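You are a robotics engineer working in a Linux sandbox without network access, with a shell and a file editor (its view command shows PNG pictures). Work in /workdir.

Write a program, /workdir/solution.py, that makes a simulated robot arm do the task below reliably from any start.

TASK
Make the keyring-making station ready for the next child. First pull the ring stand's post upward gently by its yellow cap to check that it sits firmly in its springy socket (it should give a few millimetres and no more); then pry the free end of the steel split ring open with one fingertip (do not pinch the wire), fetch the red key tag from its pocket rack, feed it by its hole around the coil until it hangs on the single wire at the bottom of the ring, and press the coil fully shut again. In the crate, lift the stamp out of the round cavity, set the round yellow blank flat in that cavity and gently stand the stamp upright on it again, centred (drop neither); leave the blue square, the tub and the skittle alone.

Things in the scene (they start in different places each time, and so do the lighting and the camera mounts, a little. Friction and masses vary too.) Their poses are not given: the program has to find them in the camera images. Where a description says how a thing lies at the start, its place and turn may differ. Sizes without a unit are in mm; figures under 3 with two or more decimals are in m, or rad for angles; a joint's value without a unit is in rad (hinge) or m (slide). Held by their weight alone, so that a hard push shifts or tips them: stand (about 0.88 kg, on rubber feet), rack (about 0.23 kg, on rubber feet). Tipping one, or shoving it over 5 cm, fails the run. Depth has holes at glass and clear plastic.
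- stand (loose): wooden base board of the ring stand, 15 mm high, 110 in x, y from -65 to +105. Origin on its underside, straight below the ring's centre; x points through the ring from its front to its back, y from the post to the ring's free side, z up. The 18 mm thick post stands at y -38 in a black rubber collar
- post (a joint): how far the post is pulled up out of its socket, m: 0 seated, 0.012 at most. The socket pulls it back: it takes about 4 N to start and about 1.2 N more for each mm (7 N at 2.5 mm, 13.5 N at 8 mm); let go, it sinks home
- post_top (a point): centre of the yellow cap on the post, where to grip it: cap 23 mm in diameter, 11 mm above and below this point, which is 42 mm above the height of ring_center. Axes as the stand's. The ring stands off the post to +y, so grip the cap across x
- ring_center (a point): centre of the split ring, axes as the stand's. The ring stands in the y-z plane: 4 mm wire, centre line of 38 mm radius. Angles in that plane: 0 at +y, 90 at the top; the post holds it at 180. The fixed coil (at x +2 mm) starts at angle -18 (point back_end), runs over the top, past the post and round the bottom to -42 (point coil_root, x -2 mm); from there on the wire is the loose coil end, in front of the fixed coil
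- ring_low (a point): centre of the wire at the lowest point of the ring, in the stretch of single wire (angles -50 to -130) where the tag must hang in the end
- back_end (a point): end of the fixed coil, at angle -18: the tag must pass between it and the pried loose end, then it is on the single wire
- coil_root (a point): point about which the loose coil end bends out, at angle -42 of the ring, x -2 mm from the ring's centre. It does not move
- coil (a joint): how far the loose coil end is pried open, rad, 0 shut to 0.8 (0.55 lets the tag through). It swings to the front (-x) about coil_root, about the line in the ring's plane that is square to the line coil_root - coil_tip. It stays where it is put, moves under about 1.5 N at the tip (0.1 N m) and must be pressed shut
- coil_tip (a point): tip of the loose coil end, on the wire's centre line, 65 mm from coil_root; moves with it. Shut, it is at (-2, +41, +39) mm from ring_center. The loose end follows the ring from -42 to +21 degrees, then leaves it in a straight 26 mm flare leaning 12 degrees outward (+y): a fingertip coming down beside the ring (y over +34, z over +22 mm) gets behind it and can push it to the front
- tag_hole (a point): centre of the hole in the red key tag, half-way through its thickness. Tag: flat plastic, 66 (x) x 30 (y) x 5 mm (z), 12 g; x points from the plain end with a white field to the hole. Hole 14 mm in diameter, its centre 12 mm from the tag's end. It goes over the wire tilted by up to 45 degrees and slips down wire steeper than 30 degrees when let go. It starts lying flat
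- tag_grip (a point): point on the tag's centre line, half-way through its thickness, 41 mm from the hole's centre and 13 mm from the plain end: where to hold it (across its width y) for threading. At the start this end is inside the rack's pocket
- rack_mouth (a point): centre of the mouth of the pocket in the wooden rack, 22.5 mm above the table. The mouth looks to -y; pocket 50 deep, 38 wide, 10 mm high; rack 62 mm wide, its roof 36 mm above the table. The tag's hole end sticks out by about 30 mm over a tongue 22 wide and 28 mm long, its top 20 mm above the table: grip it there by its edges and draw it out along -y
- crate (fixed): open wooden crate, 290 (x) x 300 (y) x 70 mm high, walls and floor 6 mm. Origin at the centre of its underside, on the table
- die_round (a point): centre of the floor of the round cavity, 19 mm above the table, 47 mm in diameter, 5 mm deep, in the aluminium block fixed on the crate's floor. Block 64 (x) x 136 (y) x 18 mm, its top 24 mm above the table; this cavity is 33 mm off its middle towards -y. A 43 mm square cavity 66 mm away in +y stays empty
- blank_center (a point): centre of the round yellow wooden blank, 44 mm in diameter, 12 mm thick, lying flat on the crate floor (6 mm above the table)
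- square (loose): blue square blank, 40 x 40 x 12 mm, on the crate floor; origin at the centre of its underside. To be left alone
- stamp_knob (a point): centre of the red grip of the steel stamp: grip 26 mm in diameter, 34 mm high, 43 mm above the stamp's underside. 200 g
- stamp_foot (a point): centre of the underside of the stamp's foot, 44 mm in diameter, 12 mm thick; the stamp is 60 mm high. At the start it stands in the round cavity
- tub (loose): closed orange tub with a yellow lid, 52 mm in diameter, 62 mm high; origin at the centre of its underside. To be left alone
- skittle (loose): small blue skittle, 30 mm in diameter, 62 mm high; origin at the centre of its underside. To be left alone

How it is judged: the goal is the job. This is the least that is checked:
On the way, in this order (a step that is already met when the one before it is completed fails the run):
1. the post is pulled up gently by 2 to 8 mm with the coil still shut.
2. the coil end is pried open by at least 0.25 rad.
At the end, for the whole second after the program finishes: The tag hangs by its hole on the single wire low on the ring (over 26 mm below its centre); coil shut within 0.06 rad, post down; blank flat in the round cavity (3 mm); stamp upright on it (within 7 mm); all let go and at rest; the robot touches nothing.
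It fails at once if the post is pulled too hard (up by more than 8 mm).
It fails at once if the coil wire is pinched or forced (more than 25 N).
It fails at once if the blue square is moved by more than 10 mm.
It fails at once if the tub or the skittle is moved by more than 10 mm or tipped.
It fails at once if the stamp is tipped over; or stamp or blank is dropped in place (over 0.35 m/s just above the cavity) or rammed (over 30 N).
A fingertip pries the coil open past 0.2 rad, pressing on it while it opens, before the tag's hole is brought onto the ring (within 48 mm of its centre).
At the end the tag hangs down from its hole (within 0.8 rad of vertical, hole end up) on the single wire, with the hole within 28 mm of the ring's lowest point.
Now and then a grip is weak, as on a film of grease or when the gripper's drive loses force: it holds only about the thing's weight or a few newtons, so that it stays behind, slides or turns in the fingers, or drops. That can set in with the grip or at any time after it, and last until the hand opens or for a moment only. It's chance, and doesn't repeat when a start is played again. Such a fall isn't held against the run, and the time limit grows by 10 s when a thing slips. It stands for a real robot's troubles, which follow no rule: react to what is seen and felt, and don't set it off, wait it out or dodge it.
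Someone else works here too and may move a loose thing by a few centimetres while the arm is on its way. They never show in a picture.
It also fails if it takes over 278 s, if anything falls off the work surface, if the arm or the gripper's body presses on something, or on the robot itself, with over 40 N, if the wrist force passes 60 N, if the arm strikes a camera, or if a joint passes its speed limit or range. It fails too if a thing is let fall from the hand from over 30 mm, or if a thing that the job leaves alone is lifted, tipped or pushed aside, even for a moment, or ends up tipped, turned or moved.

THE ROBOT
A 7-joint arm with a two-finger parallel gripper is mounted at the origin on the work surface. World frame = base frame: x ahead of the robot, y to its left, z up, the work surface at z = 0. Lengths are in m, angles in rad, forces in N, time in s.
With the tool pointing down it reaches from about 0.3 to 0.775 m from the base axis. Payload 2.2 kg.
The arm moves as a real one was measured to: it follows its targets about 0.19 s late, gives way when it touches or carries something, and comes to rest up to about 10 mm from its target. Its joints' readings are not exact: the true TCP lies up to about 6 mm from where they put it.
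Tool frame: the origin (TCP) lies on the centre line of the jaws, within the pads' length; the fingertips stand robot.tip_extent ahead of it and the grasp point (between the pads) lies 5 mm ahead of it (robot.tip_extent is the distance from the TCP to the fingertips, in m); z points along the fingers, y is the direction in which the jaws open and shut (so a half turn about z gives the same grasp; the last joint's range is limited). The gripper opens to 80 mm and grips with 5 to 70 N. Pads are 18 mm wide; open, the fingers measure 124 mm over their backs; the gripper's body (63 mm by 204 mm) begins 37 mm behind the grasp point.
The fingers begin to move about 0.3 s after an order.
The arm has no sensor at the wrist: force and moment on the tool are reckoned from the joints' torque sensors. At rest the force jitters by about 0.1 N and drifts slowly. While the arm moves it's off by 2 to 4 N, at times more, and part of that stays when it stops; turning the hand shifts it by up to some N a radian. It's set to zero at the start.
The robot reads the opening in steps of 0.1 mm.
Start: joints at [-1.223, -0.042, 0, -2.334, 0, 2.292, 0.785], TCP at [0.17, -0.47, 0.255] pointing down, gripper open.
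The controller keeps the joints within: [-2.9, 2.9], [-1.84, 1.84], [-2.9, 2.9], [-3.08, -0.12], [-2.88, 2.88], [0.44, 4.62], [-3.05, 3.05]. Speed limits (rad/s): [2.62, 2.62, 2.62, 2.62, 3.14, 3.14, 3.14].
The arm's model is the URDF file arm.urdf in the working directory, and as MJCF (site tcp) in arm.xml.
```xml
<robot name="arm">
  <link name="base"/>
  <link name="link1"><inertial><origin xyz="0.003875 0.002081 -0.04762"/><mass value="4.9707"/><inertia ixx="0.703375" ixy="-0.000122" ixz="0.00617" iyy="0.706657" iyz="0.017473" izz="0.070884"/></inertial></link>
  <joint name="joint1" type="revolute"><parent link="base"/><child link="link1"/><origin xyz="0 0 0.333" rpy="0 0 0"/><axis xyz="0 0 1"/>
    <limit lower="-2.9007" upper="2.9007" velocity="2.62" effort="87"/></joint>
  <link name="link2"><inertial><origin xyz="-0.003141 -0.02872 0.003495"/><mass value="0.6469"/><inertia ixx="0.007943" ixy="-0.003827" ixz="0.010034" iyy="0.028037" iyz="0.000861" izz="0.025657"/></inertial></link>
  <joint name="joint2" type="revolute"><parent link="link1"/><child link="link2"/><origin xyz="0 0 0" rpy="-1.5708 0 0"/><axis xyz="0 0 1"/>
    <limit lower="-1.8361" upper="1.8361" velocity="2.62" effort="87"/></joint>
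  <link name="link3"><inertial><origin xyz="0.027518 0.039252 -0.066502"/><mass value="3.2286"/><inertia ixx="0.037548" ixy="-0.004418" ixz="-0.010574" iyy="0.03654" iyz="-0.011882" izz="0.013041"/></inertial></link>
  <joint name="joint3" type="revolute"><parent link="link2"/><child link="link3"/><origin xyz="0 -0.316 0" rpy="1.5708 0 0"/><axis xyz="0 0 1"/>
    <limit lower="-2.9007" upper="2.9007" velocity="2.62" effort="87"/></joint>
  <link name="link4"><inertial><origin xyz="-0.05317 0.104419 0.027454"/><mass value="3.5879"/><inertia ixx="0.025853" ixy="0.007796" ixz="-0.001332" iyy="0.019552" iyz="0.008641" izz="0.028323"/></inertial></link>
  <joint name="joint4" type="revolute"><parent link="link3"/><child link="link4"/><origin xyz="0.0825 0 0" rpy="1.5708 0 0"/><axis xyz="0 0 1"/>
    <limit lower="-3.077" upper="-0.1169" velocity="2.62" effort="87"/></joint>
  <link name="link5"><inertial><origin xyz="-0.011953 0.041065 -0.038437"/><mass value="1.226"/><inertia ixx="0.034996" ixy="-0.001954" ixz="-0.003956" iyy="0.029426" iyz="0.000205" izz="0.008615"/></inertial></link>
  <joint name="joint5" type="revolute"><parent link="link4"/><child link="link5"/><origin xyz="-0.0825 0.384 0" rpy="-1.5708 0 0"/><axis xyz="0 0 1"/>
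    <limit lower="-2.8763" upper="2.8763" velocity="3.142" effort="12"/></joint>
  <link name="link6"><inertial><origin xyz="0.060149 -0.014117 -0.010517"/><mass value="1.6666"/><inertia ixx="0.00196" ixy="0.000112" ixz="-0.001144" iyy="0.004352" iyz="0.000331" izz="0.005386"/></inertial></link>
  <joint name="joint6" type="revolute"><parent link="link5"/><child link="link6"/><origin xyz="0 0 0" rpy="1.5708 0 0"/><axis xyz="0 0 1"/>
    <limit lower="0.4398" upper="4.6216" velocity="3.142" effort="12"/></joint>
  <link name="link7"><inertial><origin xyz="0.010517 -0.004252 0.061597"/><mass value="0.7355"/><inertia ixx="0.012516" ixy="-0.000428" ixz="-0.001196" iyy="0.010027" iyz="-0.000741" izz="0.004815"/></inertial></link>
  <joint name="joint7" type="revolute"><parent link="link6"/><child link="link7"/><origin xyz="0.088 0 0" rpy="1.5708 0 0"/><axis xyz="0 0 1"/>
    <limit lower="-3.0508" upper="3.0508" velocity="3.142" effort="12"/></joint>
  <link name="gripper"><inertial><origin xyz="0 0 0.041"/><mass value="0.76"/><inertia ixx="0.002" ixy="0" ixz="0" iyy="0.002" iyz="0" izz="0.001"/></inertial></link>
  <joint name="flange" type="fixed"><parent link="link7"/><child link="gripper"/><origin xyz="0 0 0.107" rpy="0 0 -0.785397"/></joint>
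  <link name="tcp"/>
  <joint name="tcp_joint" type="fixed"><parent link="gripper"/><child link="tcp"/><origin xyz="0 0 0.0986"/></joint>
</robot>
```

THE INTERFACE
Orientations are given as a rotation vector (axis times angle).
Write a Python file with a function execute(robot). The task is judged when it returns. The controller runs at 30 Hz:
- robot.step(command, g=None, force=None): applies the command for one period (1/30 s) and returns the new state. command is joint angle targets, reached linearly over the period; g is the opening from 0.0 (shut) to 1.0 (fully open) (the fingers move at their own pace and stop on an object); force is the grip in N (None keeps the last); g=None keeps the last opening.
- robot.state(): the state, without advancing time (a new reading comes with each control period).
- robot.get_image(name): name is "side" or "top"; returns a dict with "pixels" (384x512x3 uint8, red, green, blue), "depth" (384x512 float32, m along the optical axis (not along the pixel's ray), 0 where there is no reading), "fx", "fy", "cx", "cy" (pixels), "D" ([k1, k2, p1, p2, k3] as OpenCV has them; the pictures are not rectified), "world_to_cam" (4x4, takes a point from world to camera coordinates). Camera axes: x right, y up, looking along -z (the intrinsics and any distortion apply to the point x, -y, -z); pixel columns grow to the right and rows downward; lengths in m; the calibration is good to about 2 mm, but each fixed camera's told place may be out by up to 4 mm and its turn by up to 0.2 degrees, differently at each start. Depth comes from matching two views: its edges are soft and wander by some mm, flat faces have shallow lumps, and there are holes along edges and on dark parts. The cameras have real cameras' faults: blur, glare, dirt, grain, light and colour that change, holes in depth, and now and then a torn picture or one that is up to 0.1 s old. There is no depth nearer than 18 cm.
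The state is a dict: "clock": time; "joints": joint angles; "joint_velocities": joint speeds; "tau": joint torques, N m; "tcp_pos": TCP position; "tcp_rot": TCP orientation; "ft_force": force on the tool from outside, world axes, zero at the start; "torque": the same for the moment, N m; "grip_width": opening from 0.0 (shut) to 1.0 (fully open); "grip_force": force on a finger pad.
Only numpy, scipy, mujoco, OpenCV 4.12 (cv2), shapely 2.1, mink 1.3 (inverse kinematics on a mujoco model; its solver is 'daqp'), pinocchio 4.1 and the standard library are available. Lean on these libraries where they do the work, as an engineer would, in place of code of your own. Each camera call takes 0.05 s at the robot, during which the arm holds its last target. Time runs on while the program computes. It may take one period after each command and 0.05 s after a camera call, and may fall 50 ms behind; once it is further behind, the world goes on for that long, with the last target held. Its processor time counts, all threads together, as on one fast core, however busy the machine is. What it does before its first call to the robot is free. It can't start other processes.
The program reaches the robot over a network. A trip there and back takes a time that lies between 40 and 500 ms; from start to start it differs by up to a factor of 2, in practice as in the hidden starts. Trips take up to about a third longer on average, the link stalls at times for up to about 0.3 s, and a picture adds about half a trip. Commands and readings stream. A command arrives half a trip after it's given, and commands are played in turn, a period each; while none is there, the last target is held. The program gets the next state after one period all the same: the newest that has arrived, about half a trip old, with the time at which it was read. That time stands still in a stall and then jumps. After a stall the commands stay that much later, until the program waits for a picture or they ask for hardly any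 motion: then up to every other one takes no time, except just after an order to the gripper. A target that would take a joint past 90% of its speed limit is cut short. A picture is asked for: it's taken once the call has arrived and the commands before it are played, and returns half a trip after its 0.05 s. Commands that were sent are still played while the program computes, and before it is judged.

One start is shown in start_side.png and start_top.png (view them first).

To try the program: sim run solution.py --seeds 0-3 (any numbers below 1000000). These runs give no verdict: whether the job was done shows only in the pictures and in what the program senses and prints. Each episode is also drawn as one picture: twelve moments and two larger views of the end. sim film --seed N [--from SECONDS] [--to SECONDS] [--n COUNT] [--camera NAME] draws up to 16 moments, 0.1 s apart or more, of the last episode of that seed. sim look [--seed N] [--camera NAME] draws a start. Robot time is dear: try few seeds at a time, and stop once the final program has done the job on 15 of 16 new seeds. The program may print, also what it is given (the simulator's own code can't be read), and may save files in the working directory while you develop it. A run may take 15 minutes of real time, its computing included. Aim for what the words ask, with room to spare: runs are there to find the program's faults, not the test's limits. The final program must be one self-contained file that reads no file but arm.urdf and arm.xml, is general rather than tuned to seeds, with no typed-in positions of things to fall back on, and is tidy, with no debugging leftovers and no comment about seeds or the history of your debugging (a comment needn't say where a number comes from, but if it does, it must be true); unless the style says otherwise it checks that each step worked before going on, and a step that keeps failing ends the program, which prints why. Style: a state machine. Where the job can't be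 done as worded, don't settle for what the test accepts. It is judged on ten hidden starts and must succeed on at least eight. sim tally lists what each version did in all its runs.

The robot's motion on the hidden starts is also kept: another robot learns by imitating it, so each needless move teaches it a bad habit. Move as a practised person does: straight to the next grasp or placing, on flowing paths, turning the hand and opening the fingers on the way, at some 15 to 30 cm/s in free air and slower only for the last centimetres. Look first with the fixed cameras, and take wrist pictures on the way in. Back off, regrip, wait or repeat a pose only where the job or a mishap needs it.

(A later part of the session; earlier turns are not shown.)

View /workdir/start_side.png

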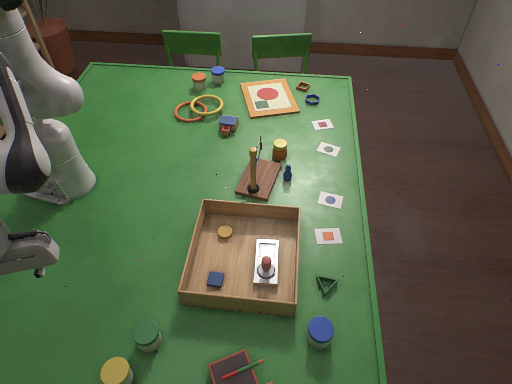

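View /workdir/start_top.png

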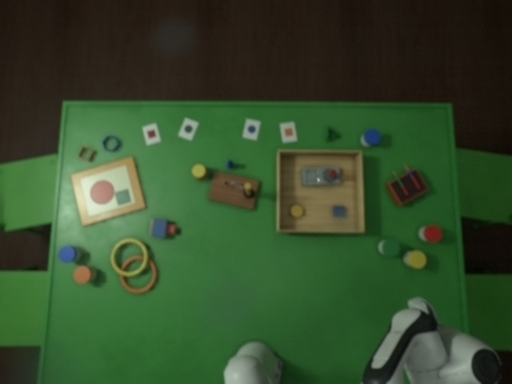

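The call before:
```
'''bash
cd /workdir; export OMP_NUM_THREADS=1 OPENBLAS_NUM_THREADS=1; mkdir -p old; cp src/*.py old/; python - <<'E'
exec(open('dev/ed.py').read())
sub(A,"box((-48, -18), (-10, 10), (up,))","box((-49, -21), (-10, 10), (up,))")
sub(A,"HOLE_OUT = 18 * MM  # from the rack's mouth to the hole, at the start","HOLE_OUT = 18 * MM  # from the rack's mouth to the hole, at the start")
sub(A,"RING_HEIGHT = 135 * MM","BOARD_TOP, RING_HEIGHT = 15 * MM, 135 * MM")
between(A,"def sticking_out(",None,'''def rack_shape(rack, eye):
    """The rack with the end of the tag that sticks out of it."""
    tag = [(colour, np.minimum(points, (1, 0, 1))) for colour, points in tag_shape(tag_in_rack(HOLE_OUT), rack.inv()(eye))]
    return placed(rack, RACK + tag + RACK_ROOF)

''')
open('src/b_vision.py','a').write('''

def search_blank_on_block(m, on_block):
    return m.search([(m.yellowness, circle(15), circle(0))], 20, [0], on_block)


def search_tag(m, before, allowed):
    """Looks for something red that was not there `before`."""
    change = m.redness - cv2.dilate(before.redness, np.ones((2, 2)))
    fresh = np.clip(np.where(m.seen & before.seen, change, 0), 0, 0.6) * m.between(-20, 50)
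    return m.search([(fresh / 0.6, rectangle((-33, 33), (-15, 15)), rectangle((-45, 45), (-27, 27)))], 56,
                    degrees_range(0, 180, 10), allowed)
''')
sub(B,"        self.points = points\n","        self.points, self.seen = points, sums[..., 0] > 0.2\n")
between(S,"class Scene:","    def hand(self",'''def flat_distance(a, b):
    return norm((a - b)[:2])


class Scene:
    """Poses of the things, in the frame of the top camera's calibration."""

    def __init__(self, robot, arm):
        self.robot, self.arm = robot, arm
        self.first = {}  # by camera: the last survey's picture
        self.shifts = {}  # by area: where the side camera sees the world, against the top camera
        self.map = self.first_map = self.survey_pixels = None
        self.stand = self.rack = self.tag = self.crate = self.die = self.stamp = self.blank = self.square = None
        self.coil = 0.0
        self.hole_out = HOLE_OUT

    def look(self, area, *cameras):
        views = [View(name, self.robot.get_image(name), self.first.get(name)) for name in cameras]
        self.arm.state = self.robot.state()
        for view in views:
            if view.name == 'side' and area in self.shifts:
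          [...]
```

```text
===== run_2_9817
on block [ 0.58 -0.15  0.  ] -0.057566702
moved False
stand [-0.44 -0.1   0.  ] -0.002564050814287483 0.5122189510832058 0.08459632799999994
stand [-0.46  0.41  0.  ] -0.0024845947936512347 0.35091288594974346 0.03988272500000001
coil [(array([0.75]), [np.float64(0.22883382687633202)])]
not hanging:
hangs [-0.   0.2] -0.13889701769780705
hangs [-0.    0.29] -0.15060078895656814
on block [ 0.58 -0.15  0.  ] -0.057566702
after shut:
hangs [-0.    0.14] -0.04624142933707032
on block [ 0.58 -0.15  0.  ] -0.057566702
stamp [ 0.22 -0.64  0.  ] 0.4152754086132123
    off stamp [-0.19 -2.57  0.  ] 0.11252403115592324
    off stamp [-2.98 -0.53  0.  ] 0.24068563156731582
    off stamp [3.74 4.88 0.  ] 0.07332186387775297
on block [ 0.58 -0.15  0.  ] -0.057566702
blank [0.24 0.52 0.  ] 0.5984821792338006
    off blank [-23.27  -1.37   0.  ] 0.5706502374917413
    off blank [-4.12  1.81  0.  ] 0.19429985693407914
    off blank [ 0.95 16.25  0.  ] 0.5226179279262042
on block [ 0.58 -0.15  0.  ] -0.057566702
stamp [0.28 1.02 0.  ] 0.3004072420009153
    off stamp [-2.75  2.94  0.  ] 0.09848740028044933
    off stamp [-2.29 -9.11  0.  ] 0.2791432423323903
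    off stamp [2.58 2.94 0.  ] 0.09509495539841384
on block [ 0.58 -0.15  0.  ] -0.057566702
stamp [-1.42  0.4   0.  ] 0.2536418075785123
    off stamp [-1.67 -0.09  0.  ] 0.07652026729707506
    off stamp [-5.06 -6.19  0.  ] 0.18411660763410986
    off stamp [2.   3.66 0.  ] 0.12172903041393901
===== run_1_1020
on block [ 0.54 -0.12  0.  ] -0.081310965
moved False
stand [-0.46 -0.2   0.  ] -0.006563059161983964 0.6366659765758433 0.08137272899999992
stand [-0.49 -0.11  0.  ] -0.006285485686462089 0.47793792945240055 0.0376407849999989
coil [(array([0.76]), [np.float64(0.5171440407230273)])]
not hanging:
hangs [0.   0.22] 0.16676558656545148
hangs [0.  0.2] 0.14903579829550362
on block [ 0.54 -0.12  0.  ] -0.081310965
after shut:
hangs [0.   0.19] 0.33503093488142466
on block [ 0.54 -0.12  0.  ] -0.081310965
stamp [-0.12 -1.81  0.  ] 0.35339776477482576
    off stamp [-0.55 -1.66  0.  ] 0.09521905734969704
    off stamp [-3.51 -8.06  0.  ] 0.18605945986950823
    off stamp [2.14 9.05 0.  ] 0.07345070241203433
on block [ 0.54 -0.12  0.  ] -0.081310965
blank [0.32 0.93 0.  ] 0.45365093114932487
    off blank [ 0.23 -8.74  0.  ] 0.11985270496705802
    off blank [ 3.87 -8.01  0.  ] 0.19766428229405364
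    off blank [0.55 3.24 0.  ] 0.2188681667403668
on block [ 0.54 -0.12  0.  ] -0.081310965
stamp [-2.42 -0.91  0.  ] 0.37012262457243394
    off stamp [-1.54 -1.82  0.  ] 0.08726147772653448
    off stamp [2.3 4.7 0. ] 0.14469768262730132
    off stamp [ 3.8  -1.33  0.  ] 0.11249722529403927
on block [ 0.54 -0.12  0.  ] -0.081310965
stamp [-0.7  -0.77  0.  ] 0.3594420560547509
    off stamp [-0.13 -1.16  0.  ] 0.0461445274521165
    off stamp [-3.74 -7.75  0.  ] 0.1514428541780808
    off stamp [3.14 2.37 0.  ] 0.0992495940311765
===== run_3_3822
on block [ 0.64 -0.15  0.  ] 0.039988462
moved False
stand [ 0.07 -0.04  0.  ] 0.002368130710850791 0.6509827621026522 0.08760493599999997
stand [0.08 0.67 0.  ] 0.00246437648280165 0.4601242138032928 0.04282505299999961
coil [(array([0.73]), [np.float64(0.32572642856741063)])]
not hanging:
hangs [-0.    0.13] -0.40070520136252763
hangs [-0.    0.08] -0.4343376063412563
on block [ 0.64 -0.15  0.  ] 0.039988462
after shut:
hangs [0.   0.13] 0.36333327907318247
on block [ 0.64 -0.15  0.  ] 0.039988462
stamp [ 0.34 -0.78  0.  ] 0.3745800963581798
    off stamp [-3.63 -2.35  0.  ] 0.12340467942078615
    off stamp [ 0.47 -0.69  0.  ] 0.25878650050922725
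    off stamp [0.9  4.24 0.  ] 0.0862407031273622
on block [ 0.64 -0.15  0.  ] 0.039988462
blank [0.21 0.52 0.  ] 0.46640766235862585
    off blank [-2.94 -9.62  0.  ] 0.3082132618396005
    off blank [-1.79  1.88  0.  ] 0.2909832794266516
    off blank [1.43 4.33 0.  ] 0.2855866926368208
on block [ 0.64 -0.15  0.  ] 0.039988462
stamp [0.59 1.2  0.  ] 0.4878071905623378
    off stamp [6.31 2.21 0.  ] 0.13835420392788755
    off stamp [-3.38 -0.47  0.  ] 0.19962996639336072
    off stamp [0.99 5.75 0.  ] 0.1346404651103945
on block [ 0.64 -0.15  0.  ] 0.039988462
stamp [ 1.15 -7.4   0.  ] 0.49228085913794783
    off stamp [-4.2  1.5  0. ] 0.07813769338274645
    off stamp [ 2.42 -4.42  0.  ] 0.38406116206572893
    off stamp [ 2.2  -1.07  0.  ] 0.07261038563212086
```

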